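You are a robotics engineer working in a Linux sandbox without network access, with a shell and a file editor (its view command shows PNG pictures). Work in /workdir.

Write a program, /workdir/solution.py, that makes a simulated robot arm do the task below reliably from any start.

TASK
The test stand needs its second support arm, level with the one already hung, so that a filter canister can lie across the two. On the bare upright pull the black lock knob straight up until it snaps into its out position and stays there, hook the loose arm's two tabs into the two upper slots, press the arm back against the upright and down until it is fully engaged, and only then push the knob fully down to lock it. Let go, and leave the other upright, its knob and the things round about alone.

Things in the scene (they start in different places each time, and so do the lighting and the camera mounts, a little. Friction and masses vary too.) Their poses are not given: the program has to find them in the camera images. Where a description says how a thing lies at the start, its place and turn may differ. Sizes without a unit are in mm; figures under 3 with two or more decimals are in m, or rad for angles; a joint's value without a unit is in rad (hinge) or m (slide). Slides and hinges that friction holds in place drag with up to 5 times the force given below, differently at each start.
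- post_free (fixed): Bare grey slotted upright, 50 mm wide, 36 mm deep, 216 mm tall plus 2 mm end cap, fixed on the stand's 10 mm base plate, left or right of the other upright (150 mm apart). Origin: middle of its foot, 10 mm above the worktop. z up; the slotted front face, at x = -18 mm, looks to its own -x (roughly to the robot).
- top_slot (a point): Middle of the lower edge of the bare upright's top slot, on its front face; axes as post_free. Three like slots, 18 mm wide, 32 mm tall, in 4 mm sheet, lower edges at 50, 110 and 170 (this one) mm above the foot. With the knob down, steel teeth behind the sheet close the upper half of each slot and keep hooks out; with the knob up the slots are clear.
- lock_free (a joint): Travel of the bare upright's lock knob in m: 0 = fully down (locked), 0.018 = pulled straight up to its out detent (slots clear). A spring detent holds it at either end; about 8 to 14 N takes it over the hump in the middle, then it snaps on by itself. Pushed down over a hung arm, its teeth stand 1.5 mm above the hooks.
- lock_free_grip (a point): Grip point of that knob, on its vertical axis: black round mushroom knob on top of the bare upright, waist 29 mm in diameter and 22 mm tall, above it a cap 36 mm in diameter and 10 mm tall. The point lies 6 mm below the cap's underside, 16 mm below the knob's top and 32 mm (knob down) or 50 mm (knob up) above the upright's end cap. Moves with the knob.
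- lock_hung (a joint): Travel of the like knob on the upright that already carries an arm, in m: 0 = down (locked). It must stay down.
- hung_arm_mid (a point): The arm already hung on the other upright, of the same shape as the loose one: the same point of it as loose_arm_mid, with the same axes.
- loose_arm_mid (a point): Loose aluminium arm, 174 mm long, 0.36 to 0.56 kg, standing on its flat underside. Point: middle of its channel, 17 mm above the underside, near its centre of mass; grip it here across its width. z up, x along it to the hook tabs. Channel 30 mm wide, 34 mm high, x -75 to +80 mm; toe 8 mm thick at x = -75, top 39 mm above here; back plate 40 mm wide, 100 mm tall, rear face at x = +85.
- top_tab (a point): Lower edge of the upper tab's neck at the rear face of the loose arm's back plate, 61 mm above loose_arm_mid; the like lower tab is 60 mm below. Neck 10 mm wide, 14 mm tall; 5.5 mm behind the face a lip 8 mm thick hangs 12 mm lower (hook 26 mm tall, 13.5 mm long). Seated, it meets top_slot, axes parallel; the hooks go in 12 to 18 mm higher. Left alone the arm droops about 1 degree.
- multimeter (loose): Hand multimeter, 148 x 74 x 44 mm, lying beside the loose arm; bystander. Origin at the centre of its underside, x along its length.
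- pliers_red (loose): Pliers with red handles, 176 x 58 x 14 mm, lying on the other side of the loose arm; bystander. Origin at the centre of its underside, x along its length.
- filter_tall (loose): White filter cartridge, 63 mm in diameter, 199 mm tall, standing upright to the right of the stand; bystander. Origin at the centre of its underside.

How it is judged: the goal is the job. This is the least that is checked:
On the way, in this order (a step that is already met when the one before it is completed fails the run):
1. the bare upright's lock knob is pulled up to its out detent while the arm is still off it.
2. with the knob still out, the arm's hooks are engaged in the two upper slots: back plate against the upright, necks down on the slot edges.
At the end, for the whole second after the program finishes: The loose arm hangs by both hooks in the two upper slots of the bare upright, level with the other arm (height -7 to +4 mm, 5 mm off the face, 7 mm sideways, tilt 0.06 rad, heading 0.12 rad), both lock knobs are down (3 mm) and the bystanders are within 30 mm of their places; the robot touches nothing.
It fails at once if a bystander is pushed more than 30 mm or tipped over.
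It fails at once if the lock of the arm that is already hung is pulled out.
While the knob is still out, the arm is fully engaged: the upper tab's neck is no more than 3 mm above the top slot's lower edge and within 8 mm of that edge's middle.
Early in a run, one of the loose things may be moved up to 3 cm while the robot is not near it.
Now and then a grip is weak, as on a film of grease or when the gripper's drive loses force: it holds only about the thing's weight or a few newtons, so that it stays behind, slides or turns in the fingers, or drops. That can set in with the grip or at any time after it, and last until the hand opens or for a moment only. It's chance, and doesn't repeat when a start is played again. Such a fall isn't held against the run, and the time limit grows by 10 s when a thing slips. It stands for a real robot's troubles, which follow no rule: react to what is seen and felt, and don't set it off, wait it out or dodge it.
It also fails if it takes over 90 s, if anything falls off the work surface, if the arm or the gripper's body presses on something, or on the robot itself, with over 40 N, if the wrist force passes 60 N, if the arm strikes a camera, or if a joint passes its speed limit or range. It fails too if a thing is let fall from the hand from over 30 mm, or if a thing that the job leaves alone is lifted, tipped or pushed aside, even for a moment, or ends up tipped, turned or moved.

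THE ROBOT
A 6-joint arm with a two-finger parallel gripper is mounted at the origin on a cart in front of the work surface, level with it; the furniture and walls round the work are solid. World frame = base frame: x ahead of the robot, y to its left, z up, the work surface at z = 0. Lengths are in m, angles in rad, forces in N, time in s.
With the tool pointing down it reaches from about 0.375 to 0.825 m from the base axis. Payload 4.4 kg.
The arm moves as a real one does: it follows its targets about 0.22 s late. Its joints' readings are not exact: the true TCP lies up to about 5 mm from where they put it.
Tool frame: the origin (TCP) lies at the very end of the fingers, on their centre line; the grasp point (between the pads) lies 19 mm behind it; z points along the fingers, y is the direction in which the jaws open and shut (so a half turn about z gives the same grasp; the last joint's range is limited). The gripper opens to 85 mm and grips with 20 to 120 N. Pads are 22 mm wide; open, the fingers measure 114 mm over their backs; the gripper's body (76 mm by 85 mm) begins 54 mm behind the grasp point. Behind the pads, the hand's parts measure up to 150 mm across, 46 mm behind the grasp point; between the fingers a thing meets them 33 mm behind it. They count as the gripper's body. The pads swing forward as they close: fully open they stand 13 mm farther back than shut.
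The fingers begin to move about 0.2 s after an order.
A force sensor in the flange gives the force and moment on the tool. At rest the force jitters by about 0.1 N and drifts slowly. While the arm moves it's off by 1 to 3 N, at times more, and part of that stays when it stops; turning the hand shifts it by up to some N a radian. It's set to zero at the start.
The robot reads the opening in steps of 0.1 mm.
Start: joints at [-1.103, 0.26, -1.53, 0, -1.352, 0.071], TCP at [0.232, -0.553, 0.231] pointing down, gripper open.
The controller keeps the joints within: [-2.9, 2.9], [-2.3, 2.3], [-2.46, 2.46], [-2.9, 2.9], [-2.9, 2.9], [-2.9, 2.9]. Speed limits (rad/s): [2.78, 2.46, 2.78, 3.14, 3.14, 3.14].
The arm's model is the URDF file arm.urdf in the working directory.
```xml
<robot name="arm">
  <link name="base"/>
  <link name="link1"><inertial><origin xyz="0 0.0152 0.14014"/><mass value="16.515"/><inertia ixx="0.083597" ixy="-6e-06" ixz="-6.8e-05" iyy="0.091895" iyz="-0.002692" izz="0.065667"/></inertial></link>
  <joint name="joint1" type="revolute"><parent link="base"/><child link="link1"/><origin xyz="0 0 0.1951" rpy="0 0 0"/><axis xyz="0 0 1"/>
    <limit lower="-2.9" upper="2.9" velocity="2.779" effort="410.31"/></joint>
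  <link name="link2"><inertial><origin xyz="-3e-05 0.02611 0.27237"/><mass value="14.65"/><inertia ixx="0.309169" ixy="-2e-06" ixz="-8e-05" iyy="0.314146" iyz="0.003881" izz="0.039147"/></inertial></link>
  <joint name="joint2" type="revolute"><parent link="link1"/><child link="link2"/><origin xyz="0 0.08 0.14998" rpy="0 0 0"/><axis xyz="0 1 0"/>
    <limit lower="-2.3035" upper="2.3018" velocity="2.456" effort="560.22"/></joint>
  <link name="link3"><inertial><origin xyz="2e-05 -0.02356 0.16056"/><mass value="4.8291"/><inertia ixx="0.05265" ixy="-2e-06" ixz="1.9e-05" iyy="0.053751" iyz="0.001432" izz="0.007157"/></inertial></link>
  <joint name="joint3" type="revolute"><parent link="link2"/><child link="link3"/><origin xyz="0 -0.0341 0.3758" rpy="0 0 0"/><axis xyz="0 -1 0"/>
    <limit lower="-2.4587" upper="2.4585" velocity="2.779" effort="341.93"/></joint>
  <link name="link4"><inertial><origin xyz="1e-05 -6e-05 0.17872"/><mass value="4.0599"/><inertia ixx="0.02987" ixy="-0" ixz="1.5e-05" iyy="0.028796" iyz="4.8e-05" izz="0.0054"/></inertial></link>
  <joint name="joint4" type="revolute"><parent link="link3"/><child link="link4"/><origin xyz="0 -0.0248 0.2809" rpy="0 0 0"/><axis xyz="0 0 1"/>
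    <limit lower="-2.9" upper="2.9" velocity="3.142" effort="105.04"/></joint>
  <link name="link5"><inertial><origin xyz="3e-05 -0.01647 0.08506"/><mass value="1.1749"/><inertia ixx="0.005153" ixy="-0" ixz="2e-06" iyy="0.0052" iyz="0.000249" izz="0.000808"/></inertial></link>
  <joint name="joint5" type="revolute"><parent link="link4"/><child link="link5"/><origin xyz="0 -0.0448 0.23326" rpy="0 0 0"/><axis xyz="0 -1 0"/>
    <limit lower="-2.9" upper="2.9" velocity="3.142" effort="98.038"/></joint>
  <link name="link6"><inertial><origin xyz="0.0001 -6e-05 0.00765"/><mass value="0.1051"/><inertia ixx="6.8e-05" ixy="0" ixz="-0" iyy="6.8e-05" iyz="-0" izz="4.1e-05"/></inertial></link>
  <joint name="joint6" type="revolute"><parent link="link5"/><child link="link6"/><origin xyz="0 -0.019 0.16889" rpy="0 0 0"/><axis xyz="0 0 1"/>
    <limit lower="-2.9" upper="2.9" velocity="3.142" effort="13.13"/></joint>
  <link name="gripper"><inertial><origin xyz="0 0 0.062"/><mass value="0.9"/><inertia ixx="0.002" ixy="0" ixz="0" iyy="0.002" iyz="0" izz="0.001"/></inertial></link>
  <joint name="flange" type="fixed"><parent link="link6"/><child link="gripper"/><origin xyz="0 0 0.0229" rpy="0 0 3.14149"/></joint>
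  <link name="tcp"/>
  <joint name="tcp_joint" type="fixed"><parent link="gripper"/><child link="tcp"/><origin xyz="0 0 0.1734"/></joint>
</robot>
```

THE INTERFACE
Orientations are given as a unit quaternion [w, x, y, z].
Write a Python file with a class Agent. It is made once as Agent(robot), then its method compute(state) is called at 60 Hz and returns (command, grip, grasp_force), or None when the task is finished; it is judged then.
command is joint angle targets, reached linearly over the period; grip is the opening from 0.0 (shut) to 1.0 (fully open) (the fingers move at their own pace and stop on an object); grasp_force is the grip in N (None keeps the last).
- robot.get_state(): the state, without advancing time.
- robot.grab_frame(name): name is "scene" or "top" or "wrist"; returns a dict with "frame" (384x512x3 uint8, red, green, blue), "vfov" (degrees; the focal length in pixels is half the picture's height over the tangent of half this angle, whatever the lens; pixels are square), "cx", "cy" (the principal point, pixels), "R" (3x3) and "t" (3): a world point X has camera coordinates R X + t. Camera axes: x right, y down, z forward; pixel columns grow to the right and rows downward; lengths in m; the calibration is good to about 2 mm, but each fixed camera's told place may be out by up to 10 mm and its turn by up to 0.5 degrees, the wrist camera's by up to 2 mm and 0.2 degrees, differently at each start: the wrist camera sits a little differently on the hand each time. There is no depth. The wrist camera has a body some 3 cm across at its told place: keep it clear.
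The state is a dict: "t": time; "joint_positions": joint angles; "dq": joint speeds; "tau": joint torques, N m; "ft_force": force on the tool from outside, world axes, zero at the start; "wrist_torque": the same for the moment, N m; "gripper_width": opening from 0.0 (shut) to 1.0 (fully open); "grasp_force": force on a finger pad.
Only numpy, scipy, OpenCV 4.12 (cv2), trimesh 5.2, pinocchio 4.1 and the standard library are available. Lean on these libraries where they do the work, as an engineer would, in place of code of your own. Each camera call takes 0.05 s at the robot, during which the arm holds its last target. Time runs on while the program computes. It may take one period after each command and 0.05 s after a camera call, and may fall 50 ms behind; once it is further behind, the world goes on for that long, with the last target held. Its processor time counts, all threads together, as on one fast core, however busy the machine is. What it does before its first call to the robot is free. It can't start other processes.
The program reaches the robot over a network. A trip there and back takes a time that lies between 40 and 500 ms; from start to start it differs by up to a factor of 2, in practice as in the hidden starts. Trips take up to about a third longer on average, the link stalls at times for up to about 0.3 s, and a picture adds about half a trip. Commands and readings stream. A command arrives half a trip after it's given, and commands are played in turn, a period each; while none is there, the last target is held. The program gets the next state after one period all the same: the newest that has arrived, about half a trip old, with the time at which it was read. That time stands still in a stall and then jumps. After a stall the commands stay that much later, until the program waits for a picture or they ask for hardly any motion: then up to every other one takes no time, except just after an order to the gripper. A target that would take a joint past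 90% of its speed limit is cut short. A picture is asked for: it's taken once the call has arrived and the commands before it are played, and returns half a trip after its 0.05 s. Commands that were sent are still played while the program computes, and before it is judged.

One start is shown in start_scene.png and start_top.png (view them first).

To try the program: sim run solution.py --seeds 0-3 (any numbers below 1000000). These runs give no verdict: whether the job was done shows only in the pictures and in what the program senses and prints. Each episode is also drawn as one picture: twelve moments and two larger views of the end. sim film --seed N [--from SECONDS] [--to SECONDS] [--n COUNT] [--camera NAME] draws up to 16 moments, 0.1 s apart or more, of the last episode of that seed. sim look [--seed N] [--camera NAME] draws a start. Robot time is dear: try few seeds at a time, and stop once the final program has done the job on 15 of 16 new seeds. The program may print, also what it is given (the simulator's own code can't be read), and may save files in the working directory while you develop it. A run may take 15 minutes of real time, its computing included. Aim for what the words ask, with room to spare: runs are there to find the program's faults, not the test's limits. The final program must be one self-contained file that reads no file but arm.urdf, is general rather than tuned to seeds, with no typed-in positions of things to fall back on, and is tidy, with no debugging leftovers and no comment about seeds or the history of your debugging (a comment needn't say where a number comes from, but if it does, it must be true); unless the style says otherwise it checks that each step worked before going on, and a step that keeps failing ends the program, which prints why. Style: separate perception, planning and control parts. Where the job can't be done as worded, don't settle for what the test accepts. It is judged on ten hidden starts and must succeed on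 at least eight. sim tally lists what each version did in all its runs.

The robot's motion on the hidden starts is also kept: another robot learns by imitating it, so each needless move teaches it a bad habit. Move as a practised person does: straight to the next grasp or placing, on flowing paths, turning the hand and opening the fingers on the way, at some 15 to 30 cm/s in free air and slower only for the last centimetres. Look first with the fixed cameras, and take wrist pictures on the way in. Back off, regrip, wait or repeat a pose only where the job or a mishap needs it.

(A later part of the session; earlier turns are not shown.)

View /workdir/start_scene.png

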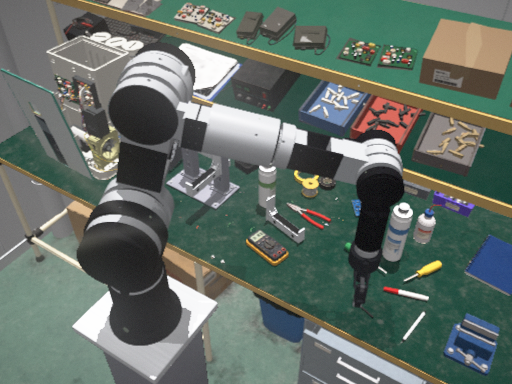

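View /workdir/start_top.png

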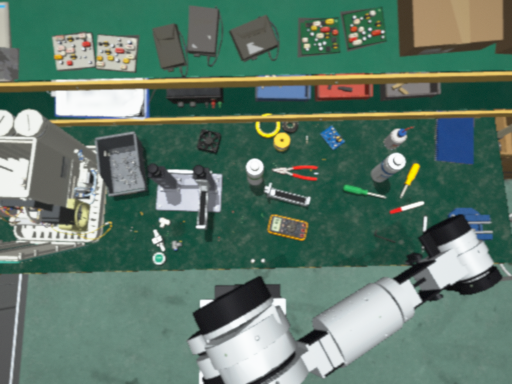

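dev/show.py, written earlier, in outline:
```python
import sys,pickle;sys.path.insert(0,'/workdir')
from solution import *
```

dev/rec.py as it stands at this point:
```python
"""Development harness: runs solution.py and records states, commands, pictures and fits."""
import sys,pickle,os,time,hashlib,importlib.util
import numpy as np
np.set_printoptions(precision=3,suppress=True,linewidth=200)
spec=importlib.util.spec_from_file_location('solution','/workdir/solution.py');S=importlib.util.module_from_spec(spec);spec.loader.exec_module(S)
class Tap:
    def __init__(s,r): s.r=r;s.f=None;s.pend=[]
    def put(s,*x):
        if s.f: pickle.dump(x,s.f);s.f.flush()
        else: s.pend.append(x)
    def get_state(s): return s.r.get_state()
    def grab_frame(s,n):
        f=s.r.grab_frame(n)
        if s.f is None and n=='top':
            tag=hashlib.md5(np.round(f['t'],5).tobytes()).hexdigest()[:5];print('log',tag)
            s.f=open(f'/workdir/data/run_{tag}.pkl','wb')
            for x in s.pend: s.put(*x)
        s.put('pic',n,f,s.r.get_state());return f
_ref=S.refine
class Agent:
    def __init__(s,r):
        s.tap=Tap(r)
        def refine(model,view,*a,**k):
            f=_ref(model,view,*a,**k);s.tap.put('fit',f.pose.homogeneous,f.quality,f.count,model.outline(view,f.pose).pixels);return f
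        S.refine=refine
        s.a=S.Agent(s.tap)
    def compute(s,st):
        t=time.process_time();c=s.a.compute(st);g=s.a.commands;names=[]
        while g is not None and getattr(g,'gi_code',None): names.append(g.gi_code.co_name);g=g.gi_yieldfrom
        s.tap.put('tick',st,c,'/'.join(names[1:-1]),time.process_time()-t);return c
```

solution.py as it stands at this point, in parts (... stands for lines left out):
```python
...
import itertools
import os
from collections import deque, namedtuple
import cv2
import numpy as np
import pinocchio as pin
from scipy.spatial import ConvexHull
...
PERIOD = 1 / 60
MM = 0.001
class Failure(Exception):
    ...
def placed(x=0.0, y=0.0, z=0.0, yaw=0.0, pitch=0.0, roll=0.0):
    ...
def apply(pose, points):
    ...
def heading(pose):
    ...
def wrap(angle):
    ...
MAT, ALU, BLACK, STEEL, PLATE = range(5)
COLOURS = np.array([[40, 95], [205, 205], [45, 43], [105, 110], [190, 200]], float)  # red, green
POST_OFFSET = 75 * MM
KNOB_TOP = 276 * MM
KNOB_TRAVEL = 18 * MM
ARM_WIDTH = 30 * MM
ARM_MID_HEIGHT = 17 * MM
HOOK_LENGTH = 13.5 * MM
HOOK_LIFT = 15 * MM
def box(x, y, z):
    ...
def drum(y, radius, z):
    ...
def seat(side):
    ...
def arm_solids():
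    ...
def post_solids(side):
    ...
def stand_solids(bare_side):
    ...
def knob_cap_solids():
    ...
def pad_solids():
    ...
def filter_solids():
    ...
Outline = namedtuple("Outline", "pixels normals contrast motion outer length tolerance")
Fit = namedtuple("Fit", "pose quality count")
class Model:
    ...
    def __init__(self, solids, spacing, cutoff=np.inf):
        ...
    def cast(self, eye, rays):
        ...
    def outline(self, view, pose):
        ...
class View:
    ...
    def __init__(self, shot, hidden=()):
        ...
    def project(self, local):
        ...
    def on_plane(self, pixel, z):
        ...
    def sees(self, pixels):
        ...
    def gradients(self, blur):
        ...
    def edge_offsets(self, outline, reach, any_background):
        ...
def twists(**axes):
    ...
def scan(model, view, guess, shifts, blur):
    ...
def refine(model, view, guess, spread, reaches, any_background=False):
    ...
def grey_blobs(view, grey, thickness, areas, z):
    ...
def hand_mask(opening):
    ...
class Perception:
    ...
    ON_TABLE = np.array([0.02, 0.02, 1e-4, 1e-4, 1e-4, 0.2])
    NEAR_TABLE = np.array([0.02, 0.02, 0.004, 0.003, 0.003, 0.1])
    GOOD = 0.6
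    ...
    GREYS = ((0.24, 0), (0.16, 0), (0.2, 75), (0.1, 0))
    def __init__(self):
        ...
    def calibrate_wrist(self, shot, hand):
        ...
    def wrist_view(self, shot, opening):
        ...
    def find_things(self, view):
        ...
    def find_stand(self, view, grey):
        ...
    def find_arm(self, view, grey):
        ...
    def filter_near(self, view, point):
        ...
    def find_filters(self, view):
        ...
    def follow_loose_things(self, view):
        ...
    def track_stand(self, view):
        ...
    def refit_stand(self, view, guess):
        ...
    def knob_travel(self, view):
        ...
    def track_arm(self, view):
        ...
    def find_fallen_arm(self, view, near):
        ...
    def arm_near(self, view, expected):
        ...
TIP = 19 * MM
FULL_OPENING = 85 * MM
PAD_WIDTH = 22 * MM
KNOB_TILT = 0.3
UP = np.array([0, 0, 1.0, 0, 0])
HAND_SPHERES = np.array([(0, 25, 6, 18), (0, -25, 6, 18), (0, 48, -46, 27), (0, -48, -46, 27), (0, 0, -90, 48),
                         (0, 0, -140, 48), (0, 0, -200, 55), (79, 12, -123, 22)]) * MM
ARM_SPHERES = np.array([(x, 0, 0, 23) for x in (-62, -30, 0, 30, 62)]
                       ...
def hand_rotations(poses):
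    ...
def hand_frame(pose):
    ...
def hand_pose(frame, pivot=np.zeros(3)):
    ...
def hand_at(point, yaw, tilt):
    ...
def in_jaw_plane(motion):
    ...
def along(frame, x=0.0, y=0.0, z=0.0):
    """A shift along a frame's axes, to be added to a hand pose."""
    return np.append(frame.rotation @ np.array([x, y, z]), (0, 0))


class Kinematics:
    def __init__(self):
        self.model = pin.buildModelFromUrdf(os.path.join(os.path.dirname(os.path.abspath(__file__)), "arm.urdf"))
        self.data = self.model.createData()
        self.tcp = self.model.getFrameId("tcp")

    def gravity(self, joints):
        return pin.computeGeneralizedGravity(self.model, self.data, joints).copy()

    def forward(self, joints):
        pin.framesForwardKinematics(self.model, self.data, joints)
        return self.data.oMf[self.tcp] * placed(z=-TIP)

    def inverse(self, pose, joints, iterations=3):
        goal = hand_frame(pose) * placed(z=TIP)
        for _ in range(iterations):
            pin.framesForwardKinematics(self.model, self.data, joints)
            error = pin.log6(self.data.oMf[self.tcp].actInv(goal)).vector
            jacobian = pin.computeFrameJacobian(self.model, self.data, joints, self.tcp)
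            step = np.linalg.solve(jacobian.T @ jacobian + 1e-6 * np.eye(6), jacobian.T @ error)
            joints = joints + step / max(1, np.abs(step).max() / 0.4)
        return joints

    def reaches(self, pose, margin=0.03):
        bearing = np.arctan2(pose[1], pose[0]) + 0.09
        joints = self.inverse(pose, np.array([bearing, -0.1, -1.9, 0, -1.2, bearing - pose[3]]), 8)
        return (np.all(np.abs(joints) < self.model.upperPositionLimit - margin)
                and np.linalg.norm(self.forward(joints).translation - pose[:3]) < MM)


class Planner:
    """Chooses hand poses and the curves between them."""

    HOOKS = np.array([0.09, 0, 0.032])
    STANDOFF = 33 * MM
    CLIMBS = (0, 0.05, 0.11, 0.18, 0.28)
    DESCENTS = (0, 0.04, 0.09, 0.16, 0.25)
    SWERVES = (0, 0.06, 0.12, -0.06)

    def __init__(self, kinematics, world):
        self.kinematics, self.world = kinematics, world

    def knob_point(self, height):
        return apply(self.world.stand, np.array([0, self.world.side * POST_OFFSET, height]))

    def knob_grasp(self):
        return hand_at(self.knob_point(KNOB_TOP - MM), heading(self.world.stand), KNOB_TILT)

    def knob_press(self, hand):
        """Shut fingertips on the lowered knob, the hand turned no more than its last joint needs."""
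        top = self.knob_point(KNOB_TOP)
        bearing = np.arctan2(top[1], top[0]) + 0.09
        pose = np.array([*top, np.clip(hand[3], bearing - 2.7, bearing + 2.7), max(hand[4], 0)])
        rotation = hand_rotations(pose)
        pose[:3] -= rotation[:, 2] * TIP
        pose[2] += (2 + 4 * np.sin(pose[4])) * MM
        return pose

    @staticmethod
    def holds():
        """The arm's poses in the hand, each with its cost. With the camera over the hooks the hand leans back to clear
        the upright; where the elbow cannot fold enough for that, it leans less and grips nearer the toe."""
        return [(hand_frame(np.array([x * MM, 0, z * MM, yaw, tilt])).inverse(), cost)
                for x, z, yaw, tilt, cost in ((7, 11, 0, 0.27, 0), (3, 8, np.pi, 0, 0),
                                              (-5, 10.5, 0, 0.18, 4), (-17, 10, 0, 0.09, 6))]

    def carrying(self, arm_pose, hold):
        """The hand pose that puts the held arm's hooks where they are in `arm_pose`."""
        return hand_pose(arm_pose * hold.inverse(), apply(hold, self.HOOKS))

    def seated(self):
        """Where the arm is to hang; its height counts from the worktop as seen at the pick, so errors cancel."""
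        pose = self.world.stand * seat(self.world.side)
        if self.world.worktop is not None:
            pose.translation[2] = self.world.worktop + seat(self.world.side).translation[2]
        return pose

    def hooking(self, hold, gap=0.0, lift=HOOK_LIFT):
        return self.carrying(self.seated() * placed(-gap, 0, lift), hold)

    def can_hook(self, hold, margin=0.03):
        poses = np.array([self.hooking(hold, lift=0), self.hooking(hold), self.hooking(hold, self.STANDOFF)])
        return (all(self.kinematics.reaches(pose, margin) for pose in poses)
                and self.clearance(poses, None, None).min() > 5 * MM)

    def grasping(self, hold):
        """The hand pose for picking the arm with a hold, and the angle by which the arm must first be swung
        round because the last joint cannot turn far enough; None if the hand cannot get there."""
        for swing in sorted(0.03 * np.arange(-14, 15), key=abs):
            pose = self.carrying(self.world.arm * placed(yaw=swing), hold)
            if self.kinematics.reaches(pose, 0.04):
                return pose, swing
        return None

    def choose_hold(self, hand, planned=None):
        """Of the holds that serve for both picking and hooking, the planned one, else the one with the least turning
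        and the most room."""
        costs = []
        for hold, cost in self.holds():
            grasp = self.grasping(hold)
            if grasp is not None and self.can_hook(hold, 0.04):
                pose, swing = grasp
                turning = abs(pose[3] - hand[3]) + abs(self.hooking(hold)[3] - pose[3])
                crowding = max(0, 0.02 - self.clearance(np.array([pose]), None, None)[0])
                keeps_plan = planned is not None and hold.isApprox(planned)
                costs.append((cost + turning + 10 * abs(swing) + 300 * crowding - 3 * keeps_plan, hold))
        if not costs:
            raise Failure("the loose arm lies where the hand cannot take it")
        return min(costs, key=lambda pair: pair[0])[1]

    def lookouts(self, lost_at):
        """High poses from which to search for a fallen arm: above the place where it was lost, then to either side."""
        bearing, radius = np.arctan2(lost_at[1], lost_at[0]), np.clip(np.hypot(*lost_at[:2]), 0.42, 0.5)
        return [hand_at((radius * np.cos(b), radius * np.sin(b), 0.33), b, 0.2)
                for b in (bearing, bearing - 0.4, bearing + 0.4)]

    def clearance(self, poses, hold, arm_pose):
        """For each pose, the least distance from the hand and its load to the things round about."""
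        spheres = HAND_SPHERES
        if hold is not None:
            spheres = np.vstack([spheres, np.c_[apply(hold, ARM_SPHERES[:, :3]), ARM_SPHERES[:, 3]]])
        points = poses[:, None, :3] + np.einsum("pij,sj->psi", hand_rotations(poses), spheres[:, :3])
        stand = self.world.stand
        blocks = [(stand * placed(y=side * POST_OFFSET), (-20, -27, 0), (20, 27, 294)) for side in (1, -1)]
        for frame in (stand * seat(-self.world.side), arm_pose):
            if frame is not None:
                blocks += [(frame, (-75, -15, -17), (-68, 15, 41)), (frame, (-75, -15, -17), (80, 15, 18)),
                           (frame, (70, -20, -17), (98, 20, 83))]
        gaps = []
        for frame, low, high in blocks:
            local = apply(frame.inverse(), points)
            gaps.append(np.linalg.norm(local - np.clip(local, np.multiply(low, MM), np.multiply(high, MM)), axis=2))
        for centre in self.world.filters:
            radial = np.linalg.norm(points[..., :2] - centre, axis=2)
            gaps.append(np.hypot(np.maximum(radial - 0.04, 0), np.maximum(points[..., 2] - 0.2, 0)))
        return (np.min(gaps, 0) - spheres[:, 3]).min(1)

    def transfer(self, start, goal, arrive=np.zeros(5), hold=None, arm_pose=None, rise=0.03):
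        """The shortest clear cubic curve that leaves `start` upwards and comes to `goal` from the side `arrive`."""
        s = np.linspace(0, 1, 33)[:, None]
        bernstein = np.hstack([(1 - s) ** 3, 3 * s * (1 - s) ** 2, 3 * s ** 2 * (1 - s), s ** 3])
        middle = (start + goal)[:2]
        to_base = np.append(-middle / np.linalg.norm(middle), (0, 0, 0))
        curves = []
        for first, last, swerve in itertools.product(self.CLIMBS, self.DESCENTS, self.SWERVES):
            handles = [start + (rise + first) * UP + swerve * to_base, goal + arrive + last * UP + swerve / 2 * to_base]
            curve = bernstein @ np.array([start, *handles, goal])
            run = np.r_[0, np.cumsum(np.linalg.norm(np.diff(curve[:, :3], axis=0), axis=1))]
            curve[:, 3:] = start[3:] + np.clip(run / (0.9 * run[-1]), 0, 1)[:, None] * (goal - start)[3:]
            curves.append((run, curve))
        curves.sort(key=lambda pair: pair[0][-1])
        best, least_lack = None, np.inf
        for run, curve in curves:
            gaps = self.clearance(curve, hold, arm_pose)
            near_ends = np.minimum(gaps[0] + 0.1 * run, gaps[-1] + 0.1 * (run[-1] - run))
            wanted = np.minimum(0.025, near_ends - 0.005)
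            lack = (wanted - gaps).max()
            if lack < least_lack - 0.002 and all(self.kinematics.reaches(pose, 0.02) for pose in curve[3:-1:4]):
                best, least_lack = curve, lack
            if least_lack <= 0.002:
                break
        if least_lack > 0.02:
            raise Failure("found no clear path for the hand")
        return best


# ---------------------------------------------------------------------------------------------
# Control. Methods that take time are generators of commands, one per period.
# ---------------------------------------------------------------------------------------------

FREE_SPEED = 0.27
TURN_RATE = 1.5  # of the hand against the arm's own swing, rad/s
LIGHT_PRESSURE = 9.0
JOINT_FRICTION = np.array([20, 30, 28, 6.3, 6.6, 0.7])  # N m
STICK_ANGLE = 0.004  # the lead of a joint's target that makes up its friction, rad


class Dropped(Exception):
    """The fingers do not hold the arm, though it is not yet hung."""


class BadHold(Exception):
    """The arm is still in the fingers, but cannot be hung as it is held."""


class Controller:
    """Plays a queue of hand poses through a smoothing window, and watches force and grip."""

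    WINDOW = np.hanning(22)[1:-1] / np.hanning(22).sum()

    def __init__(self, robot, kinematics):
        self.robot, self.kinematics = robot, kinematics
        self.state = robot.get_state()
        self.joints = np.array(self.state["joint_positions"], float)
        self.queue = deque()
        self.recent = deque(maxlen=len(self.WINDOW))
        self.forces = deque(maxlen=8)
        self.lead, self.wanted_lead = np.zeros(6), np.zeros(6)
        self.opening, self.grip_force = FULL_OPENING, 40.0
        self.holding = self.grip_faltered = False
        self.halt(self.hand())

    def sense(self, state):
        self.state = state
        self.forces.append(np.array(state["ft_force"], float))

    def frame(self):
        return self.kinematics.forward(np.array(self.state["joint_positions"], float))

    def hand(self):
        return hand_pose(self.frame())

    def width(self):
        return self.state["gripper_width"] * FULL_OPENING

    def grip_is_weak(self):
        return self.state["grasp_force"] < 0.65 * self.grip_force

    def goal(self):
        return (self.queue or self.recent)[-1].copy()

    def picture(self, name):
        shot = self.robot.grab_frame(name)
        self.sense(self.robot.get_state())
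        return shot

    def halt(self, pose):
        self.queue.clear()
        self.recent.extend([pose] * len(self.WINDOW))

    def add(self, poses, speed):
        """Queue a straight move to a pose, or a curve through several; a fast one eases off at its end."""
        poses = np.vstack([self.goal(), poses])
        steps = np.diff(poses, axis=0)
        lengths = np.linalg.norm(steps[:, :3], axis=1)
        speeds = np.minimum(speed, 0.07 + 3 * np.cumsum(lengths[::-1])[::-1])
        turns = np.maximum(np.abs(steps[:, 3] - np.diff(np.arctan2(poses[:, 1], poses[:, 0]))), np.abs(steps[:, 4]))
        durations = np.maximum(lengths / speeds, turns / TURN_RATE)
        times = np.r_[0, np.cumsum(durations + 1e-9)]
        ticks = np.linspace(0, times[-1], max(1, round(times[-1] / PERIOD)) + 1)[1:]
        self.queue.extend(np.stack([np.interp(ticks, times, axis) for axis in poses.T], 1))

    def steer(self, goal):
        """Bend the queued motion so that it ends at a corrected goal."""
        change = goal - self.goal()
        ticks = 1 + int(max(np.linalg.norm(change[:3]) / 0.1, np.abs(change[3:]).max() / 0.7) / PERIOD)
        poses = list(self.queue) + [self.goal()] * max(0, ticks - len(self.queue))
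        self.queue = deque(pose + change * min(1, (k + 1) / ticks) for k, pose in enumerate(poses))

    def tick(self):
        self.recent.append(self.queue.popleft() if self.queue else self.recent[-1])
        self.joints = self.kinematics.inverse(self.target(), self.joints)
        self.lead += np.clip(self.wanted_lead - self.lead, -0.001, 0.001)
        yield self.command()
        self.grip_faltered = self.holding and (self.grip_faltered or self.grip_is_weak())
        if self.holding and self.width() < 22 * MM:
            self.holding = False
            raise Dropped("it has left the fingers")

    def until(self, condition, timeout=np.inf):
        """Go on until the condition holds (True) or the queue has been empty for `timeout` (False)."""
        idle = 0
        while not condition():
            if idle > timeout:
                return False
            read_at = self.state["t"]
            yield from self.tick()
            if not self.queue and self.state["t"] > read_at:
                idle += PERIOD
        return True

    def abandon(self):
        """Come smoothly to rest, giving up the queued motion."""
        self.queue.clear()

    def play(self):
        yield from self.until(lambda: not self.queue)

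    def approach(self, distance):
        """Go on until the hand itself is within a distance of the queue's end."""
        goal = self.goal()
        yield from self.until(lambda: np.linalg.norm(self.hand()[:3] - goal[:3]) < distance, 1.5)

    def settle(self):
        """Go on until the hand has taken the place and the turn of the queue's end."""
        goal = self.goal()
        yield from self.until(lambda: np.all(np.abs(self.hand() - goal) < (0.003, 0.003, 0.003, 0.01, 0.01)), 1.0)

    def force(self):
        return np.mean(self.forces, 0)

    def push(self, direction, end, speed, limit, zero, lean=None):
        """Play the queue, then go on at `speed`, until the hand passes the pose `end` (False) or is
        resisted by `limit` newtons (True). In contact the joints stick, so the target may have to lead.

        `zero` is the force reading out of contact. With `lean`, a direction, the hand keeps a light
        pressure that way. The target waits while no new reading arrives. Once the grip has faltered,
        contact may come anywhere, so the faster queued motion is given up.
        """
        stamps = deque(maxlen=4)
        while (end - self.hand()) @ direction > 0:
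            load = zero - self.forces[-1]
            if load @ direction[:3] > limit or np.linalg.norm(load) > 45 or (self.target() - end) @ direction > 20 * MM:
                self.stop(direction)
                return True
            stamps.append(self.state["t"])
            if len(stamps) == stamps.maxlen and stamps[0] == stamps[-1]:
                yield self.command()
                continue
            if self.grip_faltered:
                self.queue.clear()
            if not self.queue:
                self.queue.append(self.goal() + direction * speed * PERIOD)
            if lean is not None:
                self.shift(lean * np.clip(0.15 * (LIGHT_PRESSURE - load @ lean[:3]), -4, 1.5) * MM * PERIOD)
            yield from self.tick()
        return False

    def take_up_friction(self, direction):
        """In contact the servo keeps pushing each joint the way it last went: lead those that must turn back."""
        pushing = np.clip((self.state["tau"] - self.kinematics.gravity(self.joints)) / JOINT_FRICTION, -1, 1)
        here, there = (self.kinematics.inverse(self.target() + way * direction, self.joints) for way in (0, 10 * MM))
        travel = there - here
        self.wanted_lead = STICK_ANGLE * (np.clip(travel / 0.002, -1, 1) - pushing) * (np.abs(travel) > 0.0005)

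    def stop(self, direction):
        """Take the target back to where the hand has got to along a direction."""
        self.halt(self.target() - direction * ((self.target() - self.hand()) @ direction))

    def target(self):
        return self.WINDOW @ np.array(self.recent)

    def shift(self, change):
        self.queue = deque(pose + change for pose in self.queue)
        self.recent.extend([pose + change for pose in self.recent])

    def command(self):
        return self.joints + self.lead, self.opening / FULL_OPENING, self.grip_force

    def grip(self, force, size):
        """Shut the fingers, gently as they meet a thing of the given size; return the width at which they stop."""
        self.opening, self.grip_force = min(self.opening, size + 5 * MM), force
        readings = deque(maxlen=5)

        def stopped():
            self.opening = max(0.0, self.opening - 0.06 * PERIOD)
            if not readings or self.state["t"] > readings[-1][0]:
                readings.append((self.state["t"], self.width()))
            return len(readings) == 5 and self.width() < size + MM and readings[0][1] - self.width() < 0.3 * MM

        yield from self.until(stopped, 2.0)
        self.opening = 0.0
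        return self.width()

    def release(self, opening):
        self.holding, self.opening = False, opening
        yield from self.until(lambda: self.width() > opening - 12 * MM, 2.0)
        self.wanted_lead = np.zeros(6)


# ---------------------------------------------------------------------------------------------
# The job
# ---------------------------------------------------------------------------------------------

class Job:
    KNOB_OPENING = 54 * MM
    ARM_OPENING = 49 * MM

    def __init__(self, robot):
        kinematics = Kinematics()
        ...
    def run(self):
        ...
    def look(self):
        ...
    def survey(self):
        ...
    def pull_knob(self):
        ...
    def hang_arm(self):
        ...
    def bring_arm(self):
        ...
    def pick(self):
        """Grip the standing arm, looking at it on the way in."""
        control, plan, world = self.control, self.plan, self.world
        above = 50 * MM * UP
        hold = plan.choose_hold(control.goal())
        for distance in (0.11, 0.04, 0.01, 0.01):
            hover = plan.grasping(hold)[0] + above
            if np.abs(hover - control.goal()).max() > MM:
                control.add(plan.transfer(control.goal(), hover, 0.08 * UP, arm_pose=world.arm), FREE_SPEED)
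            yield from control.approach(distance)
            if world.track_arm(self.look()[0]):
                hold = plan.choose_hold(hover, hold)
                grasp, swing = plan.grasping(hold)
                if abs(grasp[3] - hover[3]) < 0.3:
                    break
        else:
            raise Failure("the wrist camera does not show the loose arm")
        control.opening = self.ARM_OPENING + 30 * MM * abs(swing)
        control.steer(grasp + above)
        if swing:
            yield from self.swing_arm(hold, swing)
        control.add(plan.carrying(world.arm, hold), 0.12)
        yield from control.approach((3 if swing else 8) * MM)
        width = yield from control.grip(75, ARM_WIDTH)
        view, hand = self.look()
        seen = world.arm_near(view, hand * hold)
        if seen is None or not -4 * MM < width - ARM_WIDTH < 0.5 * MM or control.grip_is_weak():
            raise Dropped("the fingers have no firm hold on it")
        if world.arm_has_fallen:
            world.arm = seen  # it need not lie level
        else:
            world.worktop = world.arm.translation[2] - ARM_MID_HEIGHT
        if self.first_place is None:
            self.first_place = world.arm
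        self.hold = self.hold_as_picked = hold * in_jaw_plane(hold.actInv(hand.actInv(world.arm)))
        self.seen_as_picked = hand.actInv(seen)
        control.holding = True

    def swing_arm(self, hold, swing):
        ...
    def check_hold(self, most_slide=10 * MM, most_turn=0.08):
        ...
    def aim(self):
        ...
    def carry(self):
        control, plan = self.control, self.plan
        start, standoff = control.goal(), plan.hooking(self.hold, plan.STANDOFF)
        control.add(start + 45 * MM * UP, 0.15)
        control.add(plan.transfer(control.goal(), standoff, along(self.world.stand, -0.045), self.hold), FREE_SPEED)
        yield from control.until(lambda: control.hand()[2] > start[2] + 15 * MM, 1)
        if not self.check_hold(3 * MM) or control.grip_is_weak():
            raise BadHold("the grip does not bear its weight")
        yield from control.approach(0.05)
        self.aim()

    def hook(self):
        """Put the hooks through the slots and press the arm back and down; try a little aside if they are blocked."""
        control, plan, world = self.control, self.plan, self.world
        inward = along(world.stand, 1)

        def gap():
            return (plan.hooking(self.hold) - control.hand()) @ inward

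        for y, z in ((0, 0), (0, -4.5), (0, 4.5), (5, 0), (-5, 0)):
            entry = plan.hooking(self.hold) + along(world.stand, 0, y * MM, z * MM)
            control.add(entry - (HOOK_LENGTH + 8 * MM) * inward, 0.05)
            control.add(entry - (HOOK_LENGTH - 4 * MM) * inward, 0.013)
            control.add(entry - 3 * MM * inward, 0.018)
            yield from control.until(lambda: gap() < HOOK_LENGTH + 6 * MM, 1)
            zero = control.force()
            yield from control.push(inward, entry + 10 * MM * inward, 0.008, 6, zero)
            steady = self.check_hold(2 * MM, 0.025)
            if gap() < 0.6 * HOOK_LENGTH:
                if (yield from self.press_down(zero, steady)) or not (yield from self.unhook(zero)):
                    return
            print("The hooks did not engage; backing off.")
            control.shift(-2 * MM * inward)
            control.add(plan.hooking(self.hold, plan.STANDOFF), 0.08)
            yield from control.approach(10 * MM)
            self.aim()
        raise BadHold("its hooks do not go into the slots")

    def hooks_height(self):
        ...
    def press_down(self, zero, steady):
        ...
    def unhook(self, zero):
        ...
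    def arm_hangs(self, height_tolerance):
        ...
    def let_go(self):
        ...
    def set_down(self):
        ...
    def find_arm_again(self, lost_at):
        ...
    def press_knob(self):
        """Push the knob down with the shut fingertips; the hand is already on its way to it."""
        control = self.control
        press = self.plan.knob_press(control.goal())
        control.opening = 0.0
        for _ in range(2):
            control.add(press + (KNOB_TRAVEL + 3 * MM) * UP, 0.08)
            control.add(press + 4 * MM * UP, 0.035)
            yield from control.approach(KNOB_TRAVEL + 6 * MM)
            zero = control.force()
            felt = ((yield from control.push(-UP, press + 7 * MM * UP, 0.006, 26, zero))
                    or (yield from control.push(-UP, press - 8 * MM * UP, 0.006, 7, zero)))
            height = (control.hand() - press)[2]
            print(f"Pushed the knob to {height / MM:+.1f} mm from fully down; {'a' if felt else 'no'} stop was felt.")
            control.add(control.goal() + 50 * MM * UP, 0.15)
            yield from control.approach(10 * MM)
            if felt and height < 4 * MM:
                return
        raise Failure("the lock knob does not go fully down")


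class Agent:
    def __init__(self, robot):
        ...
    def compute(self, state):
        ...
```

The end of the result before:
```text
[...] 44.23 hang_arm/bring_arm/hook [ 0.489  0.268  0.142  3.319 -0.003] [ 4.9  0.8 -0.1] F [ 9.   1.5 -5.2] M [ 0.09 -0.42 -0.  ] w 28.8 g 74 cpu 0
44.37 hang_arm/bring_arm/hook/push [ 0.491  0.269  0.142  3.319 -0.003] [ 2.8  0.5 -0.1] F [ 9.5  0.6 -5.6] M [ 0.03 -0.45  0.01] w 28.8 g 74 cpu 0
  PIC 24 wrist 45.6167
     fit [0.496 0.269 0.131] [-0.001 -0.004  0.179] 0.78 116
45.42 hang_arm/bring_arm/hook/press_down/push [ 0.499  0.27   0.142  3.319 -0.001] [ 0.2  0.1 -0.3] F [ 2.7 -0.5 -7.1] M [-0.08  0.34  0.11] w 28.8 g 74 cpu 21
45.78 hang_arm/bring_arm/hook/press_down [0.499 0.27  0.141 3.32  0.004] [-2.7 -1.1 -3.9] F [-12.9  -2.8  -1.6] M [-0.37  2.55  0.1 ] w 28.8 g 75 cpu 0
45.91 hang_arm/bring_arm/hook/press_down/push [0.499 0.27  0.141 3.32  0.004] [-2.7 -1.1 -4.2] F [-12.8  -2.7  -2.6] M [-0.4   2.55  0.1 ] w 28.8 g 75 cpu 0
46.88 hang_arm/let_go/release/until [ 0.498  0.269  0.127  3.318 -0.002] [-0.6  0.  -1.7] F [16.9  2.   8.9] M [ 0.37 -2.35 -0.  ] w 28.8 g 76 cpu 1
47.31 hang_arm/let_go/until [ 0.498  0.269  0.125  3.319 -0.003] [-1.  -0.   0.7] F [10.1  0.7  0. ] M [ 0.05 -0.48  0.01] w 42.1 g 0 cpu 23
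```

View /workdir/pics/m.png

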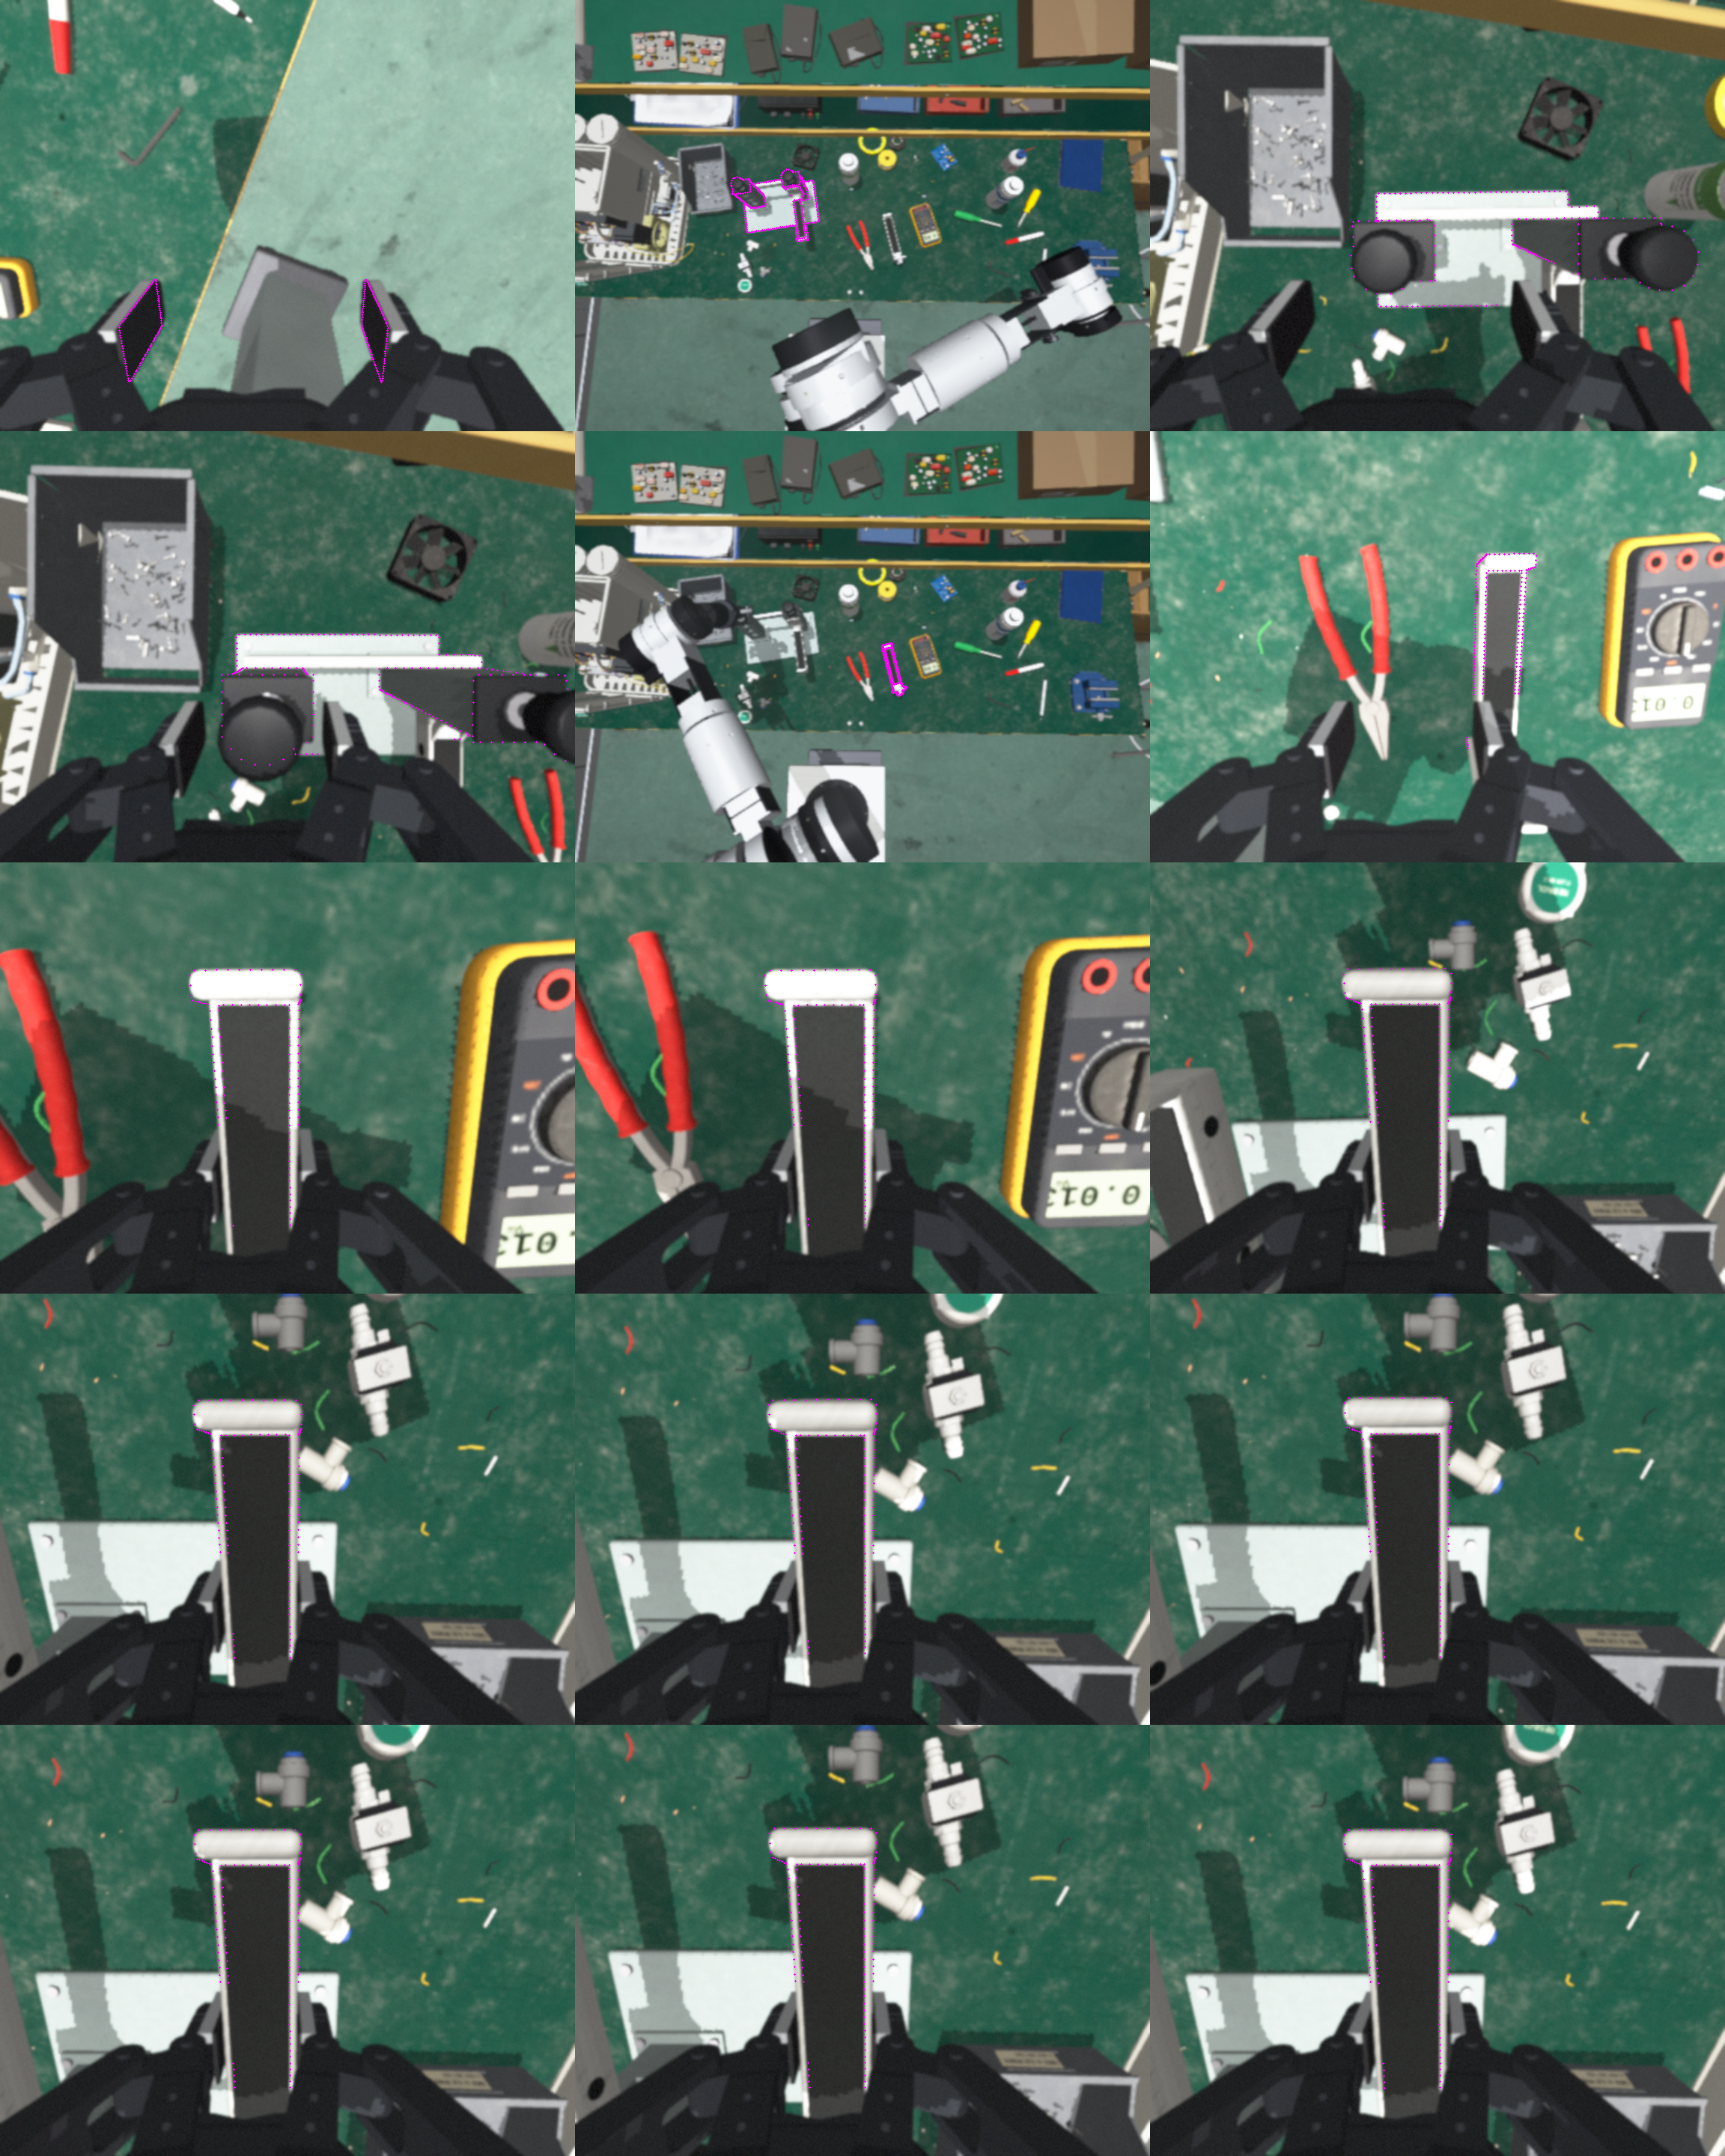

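```bash
cd /workdir && cat > dev/gstat.py <<'E'
import sys,glob,os;sys.path.insert(0,'/workdir/dev');from show import *
K=Kinematics()
for f in sorted(glob.glob('/workdir/data/run_*.pkl'),key=os.path.getmtime):
    tag=f[-9:-4];L=[e for e in load(tag) if e[0]=='tick']
    i=[k for k,e in enumerate(L) if 'pick/grip' in e[3]]
    if not i: continue
    seg=L[i[0]:i[0]+80];F=np.array([e[1]['ft_force'] for e in seg]);k=F[:,2].argmax()
    h=hand_pose(K.forward(seg[k][1]['joint_positions']))
    print(tag,'peak Fz %.0f |F| %.0f'%(F[k,2],np.linalg.norm(F,axis=1).max()),'w %.1f'%(85*seg[k][1]['gripper_width']),'z %.1f tilt %.2f'%(h[2]*1000,h[4]))
E
python dev/gstat.py; python dev/show.py ee6af 12.45 13.1 1 | grep -E "^1[23]\." | cut -c1-200 | head -40
```

```text
fa6a1 peak Fz 33 |F| 35 w 28.9 z 25.4 tilt 0.27
6d226 peak Fz 31 |F| 33 w 28.9 z 25.6 tilt 0.27
327c3 peak Fz 47 |F| 48 w 28.9 z 26.4 tilt 0.27
64d7d peak Fz 27 |F| 30 w 28.9 z 24.7 tilt 0.27
f61d8 peak Fz 47 |F| 51 w 28.9 z 25.8 tilt 0.27
27082 peak Fz 2 |F| 8 w 28.9 z 24.8 tilt 0.27
802b9 peak Fz 37 |F| 37 w 28.9 z 24.1 tilt 0.00
c6a9f peak Fz 31 |F| 32 w 28.9 z 23.2 tilt 0.00
5be57 peak Fz 44 |F| 45 w 28.9 z 24.6 tilt 0.27
0cbeb peak Fz 55 |F| 60 w 29.1 z 24.3 tilt 0.27
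56d72 peak Fz 42 |F| 45 w 28.9 z 25.9 tilt 0.27
74eeb peak Fz 1 |F| 8 w 49.0 z 22.9 tilt 0.27
32dd2 peak Fz 44 |F| 44 w 28.9 z 25.9 tilt 0.27
bef0e peak Fz 38 |F| 38 w 29.1 z 24.6 tilt 0.27
fa1c7 peak Fz 26 |F| 27 w 29.3 z 24.8 tilt 0.27
01d6f peak Fz 10 |F| 10 w 29.6 z 25.1 tilt 0.27
f6d70 peak Fz 45 |F| 50 w 29.1 z 22.1 tilt 0.00
9f288 peak Fz 48 |F| 52 w 28.9 z 25.5 tilt 0.18
16567 peak Fz 40 |F| 42 w 28.9 z 27.4 tilt 0.27
98537 peak Fz 54 |F| 55 w 28.9 z 25.2 tilt 0.00
ee6af peak Fz 34 |F| 34 w 28.8 z 26.1 tilt 0.00
12.23 hang_arm/bring_arm/pick/grip/until [ 0.48  -0.184  0.031  0.253  0.002] [-2.8  0.5 -6.3] F [ 1.5 -8.4 -0.1] M [-0.42 -0.07 -0.08] w 49.0 g 0 cpu 0
12.46 hang_arm/bring_arm/pick/grip/until [ 0.478 -0.183  0.026  0.253  0.   ] [-0.3  0.  -0.9] F [ 1.4 -8.8 -0.3] M [-0.39 -0.06 -0.09] w 49.0 g 0 cpu 0
12.48 hang_arm/bring_arm/pick/grip/until [ 0.478 -0.183  0.026  0.253  0.   ] [-0.4  0.  -0.9] F [ 1.3 -8.6 -0.1] M [-0.4  -0.06 -0.09] w 49.0 g 0 cpu 0
12.49 hang_arm/bring_arm/pick/grip/until [ 0.478 -0.183  0.026  0.253  0.   ] [-0.5  0.1 -0.9] F [ 1.2 -8.6 -0.2] M [-0.41 -0.06 -0.08] w 49.0 g 0 cpu 0
12.51 hang_arm/bring_arm/pick/grip/until [ 0.478 -0.183  0.026  0.253  0.001] [-0.5  0.1 -0.9] F [ 1.4 -8.5 -0.3] M [-0.4  -0.07 -0.08] w 47.6 g 0 cpu 0
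12.53 hang_arm/bring_arm/pick/grip/until [ 0.478 -0.183  0.026  0.253  0.001] [-0.6  0.1 -0.9] F [ 1.6 -8.8 -0.4] M [-0.4  -0.07 -0.08] w 45.5 g 0 cpu 0
12.53 hang_arm/bring_arm/pick/grip/until [ 0.478 -0.183  0.026  0.253  0.001] [-0.6  0.1 -0.9] F [ 1.5 -8.6 -0.4] M [-0.41 -0.07 -0.1 ] w 44.3 g 0 cpu 0
12.56 hang_arm/bring_arm/pick/grip/until [ 0.478 -0.183  0.026  0.253  0.001] [-0.7  0.1 -0.9] F [ 1.5 -8.5 -0.6] M [-0.41 -0.06 -0.09] w 40.7 g 0 cpu 0
12.57 hang_arm/bring_arm/pick/grip/until [ 0.478 -0.183  0.026  0.253  0.001] [-0.7  0.1 -0.9] F [ 1.4 -8.5 -0.5] M [-0.4  -0.08 -0.08] w 38.3 g 0 cpu 0
12.60 hang_arm/bring_arm/pick/grip/until [ 0.478 -0.183  0.026  0.253  0.001] [-0.7  0.2 -0.9] F [ 1.3 -8.4 -0.5] M [-0.4  -0.06 -0.09] w 34.6 g 0 cpu 1
12.62 hang_arm/bring_arm/pick/grip/until [ 0.478 -0.183  0.026  0.253  0.001] [-0.7  0.2 -0.9] F [ 1.2 -8.4 -0.2] M [-0.41 -0.08 -0.09] w 32.1 g 0 cpu 0
12.63 hang_arm/bring_arm/pick/grip/until [ 0.478 -0.183  0.026  0.253  0.001] [-0.8  0.2 -0.9] F [-1.3 -5.1  7.4] M [-0.57  0.19 -0.07] w 29.6 g 7 cpu 0
12.65 hang_arm/bring_arm/pick/grip/until [ 0.478 -0.184  0.026  0.253  0.001] [-0.9  0.3 -1.1] F [  5.1 -10.7  18.3] M [-0.37 -0.23 -0.09] w 28.8 g 73 cpu 0
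12.67 hang_arm/bring_arm/pick/grip/until [ 0.478 -0.184  0.026  0.253  0.001] [-1.   0.4 -1.1] F [ 1.4 -3.3 34. ] M [ 0.7  -0.01 -0.13] w 28.8 g 75 cpu 0
12.68 hang_arm/bring_arm/pick/grip/until [ 0.478 -0.184  0.026  0.253  0.001] [-1.   0.4 -1.1] F [ 2.1 -3.1 31.6] M [ 0.76 -0.1  -0.13] w 28.8 g 75 cpu 0
12.69 hang_arm/bring_arm/pick/grip/until [ 0.478 -0.184  0.026  0.253  0.001] [-1.   0.4 -1.1] F [ 2.1 -2.3 32.9] M [ 0.89 -0.12 -0.14] w 28.8 g 75 cpu 0
12.72 hang_arm/bring_arm/carry/until [ 0.478 -0.184  0.026  0.253  0.001] [-1.   0.4 -1.1] F [ 2.  -2.8 32.2] M [ 0.82 -0.12 -0.15] w 28.8 g 75 cpu 87
12.88 hang_arm/bring_arm/carry/until [ 0.478 -0.184  0.026  0.253  0.001] [-0.9  0.3 -1.1] F [ 1.9 -2.7 32.2] M [ 0.84 -0.11 -0.13] w 28.8 g 75 cpu 0
12.90 hang_arm/bring_arm/carry/until [ 0.478 -0.184  0.026  0.253  0.001] [-0.9  0.4 -1. ] F [ 1.9 -2.5 32.2] M [ 0.83 -0.11 -0.12] w 28.8 g 75 cpu 1
12.92 hang_arm/bring_arm/carry/until [ 0.478 -0.184  0.026  0.253  0.001] [-0.9  0.4 -0.8] F [ 2.2 -2.6 32.1] M [ 0.83 -0.12 -0.13] w 28.8 g 75 cpu 0
12.93 hang_arm/bring_arm/carry/until [ 0.478 -0.184  0.026  0.253  0.001] [-0.9  0.4 -0.6] F [ 2.1 -2.8 32.2] M [ 0.85 -0.12 -0.12] w 28.8 g 75 cpu 0
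12.95 hang_arm/bring_arm/carry/until [ 0.478 -0.184  0.026  0.253  0.001] [-0.9  0.4 -0.2] F [ 2.1 -2.7 32.2] M [ 0.83 -0.12 -0.14] w 28.8 g 75 cpu 0
12.97 hang_arm/bring_arm/carry/until [ 0.478 -0.184  0.026  0.253  0.001] [-0.9  0.4  0.4] F [ 2.  -2.7 32.1] M [ 0.84 -0.1  -0.12] w 28.8 g 75 cpu 0
12.98 hang_arm/bring_arm/carry/until [ 0.478 -0.184  0.026  0.253  0.001] [-0.9  0.4  1.2] F [ 2.1 -2.5 32.2] M [ 0.84 -0.12 -0.14] w 28.8 g 75 cpu 0
13.00 hang_arm/bring_arm/carry/until [ 0.478 -0.184  0.026  0.253  0.001] [-0.9  0.4  2.2] F [ 2.  -2.8 32.2] M [ 0.84 -0.13 -0.13] w 28.8 g 75 cpu 0
13.02 hang_arm/bring_arm/carry/until [ 0.478 -0.184  0.026  0.253  0.001] [-0.9  0.4  3.5] F [ 2.1 -2.8 32.2] M [ 0.84 -0.12 -0.13] w 28.8 g 75 cpu 0
13.03 hang_arm/bring_arm/carry/until [ 0.478 -0.184  0.026  0.253  0.001] [-0.9  0.4  4.9] F [ 2.2 -2.8 32.2] M [ 0.85 -0.12 -0.12] w 28.8 g 75 cpu 0
13.03 hang_arm/bring_arm/carry/until [ 0.478 -0.184  0.026  0.253  0.001] [-0.9  0.4  6.7] F [ 2.  -2.6 32.3] M [ 0.84 -0.11 -0.13] w 28.8 g 75 cpu 1
13.07 hang_arm/bring_arm/carry/until [ 0.478 -0.184  0.026  0.253  0.001] [-0.9  0.4  8.6] F [ 2.  -2.7 32. ] M [ 0.84 -0.11 -0.14] w 28.8 g 75 cpu 0
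13.08 hang_arm/bring_arm/carry/until [ 0.478 -0.184  0.026  0.253  0.001] [-0.9  0.4 10.7] F [ 1.9 -2.7 32.2] M [ 0.83 -0.12 -0.14] w 28.8 g 75 cpu 0
13.09 hang_arm/bring_arm/carry/until [ 0.478 -0.184  0.026  0.253  0.001] [-1.   0.4 12.9] F [ 2.1 -2.8 32.2] M [ 0.85 -0.14 -0.13] w 28.8 g 75 cpu 0
13.44 hang_arm/bring_arm/carry/approach/until [ 0.473 -0.182  0.042  0.259 -0.01 ] [ 3.8  4.8 63.6] F [ 1.8 -8.2 -5.9] M [-0.39 -0.09 -0.08] w 28.8 g 74 cpu 18
```

```bash
cd /workdir && python - <<'E'
s=open('solution.py').read()
def rep(a,b):
    global s
    assert s.count(a)==1,a
    s=s.replace(a,b)
rep('''    ARM_OPENING = 49 * MM
''','''    ARM_OPENING = 49 * MM
    # The pads swing forward under load and would press a standing arm on the worktop: tighten only in the air.
    LIFTING_GRIP, CARRYING_GRIP = 32, 75
''')
rep('control.grip(75, ARM_WIDTH)','control.grip(self.LIFTING_GRIP, ARM_WIDTH)')
rep('''            raise BadHold("the grip does not bear its weight")
''','''            raise BadHold("the grip does not bear its weight")
        control.grip_force = self.CARRYING_GRIP
''')
rep('((0, 0), (0, -4.5), (0, 4.5), (5, 0), (-5, 0))','((0, 0), (0, 4), (0, -4), (5, 0), (-5, 0))')
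rep('''            yield from control.push(inward, entry + 10 * MM * inward, 0.008, 6, zero)
            steady = self.check_hold(2 * MM, 0.025)
            if gap() < 0.6 * HOOK_LENGTH:
                if (yield from self.press_down(zero, steady)) or not (yield from self.unhook(zero)):
                    return
''','''            for _ in range(2):
                yield from control.push(inward, entry + 10 * MM * inward, 0.008, 6, zero)
                steady, stopped_at = self.check_hold(2 * MM, 0.025), gap()
                if stopped_at < 0.6 * HOOK_LENGTH:
                    if (yield from self.press_down(zero, steady)) or not (yield from self.unhook(zero)):
                        return
                    break
                # Hooks that have only scraped an edge slide on while the commands already sent are played.
                if not (yield from control.until(lambda: gap() < stopped_at - 2.5 * MM, 0.3)):
                    break
''')
open('solution.py','w').write(s)
E
awk 'length>120' solution.py; sim run dev/rec.py --seeds 403,402,376; python dev/gstat.py | tail -3
```

```text
seed 403: ran (26.16 s, 0.41 s of it while the program computed)
  peaks (forces smoothed over 0.04 s; joint_speed as a share of its limit): {'wrist_N': 29.58, 'joint_speed': 0.39}
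  printed:
    log ee6af
    The knob is 19 mm out.
    Pressed the arm down to +0.1 mm from its seat; a stop was felt.
    Pushed the knob to +2.2 mm from fully down; a stop was felt.
    Done: the arm is hung and locked.
seed 402: ran (25.18 s, 0.38 s of it while the program computed)
  peaks (forces smoothed over 0.04 s; joint_speed as a share of its limit): {'wrist_N': 25.58, 'joint_speed': 0.71}
  printed:
    log ffc74
    The knob is 18 mm out.
    Pressed the arm down to -0.5 mm from its seat; a stop was felt.
    Pushed the knob to +0.4 mm from fully down; a stop was felt.
    Done: the arm is hung and locked.
seed 376: ran (25.99 s, 0.44 s of it while the program computed)
  peaks (forces smoothed over 0.04 s; joint_speed as a share of its limit): {'wrist_N': 26.46, 'joint_speed': 0.36}
  printed:
    log 98537
    The knob is 18 mm out.
    Pressed the arm down to -0.2 mm from its seat; a stop was felt.
    Pushed the knob to -0.2 mm from fully down; a stop was felt.
    Done: the arm is hung and locked.
seed 376 drawn, picture: /workdir/pics/film_229_376.png
seed 402 drawn, picture: /workdir/pics/film_229_402.png
seed 403 drawn, picture: /workdir/pics/film_229_403.png
3 run
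ffc74 peak Fz 27 |F| 28 w 29.3 z 29.9 tilt 0.27
98537 peak Fz 21 |F| 21 w 29.5 z 26.5 tilt 0.00
ee6af peak Fz 15 |F| 16 w 29.5 z 26.0 tilt 0.00
```

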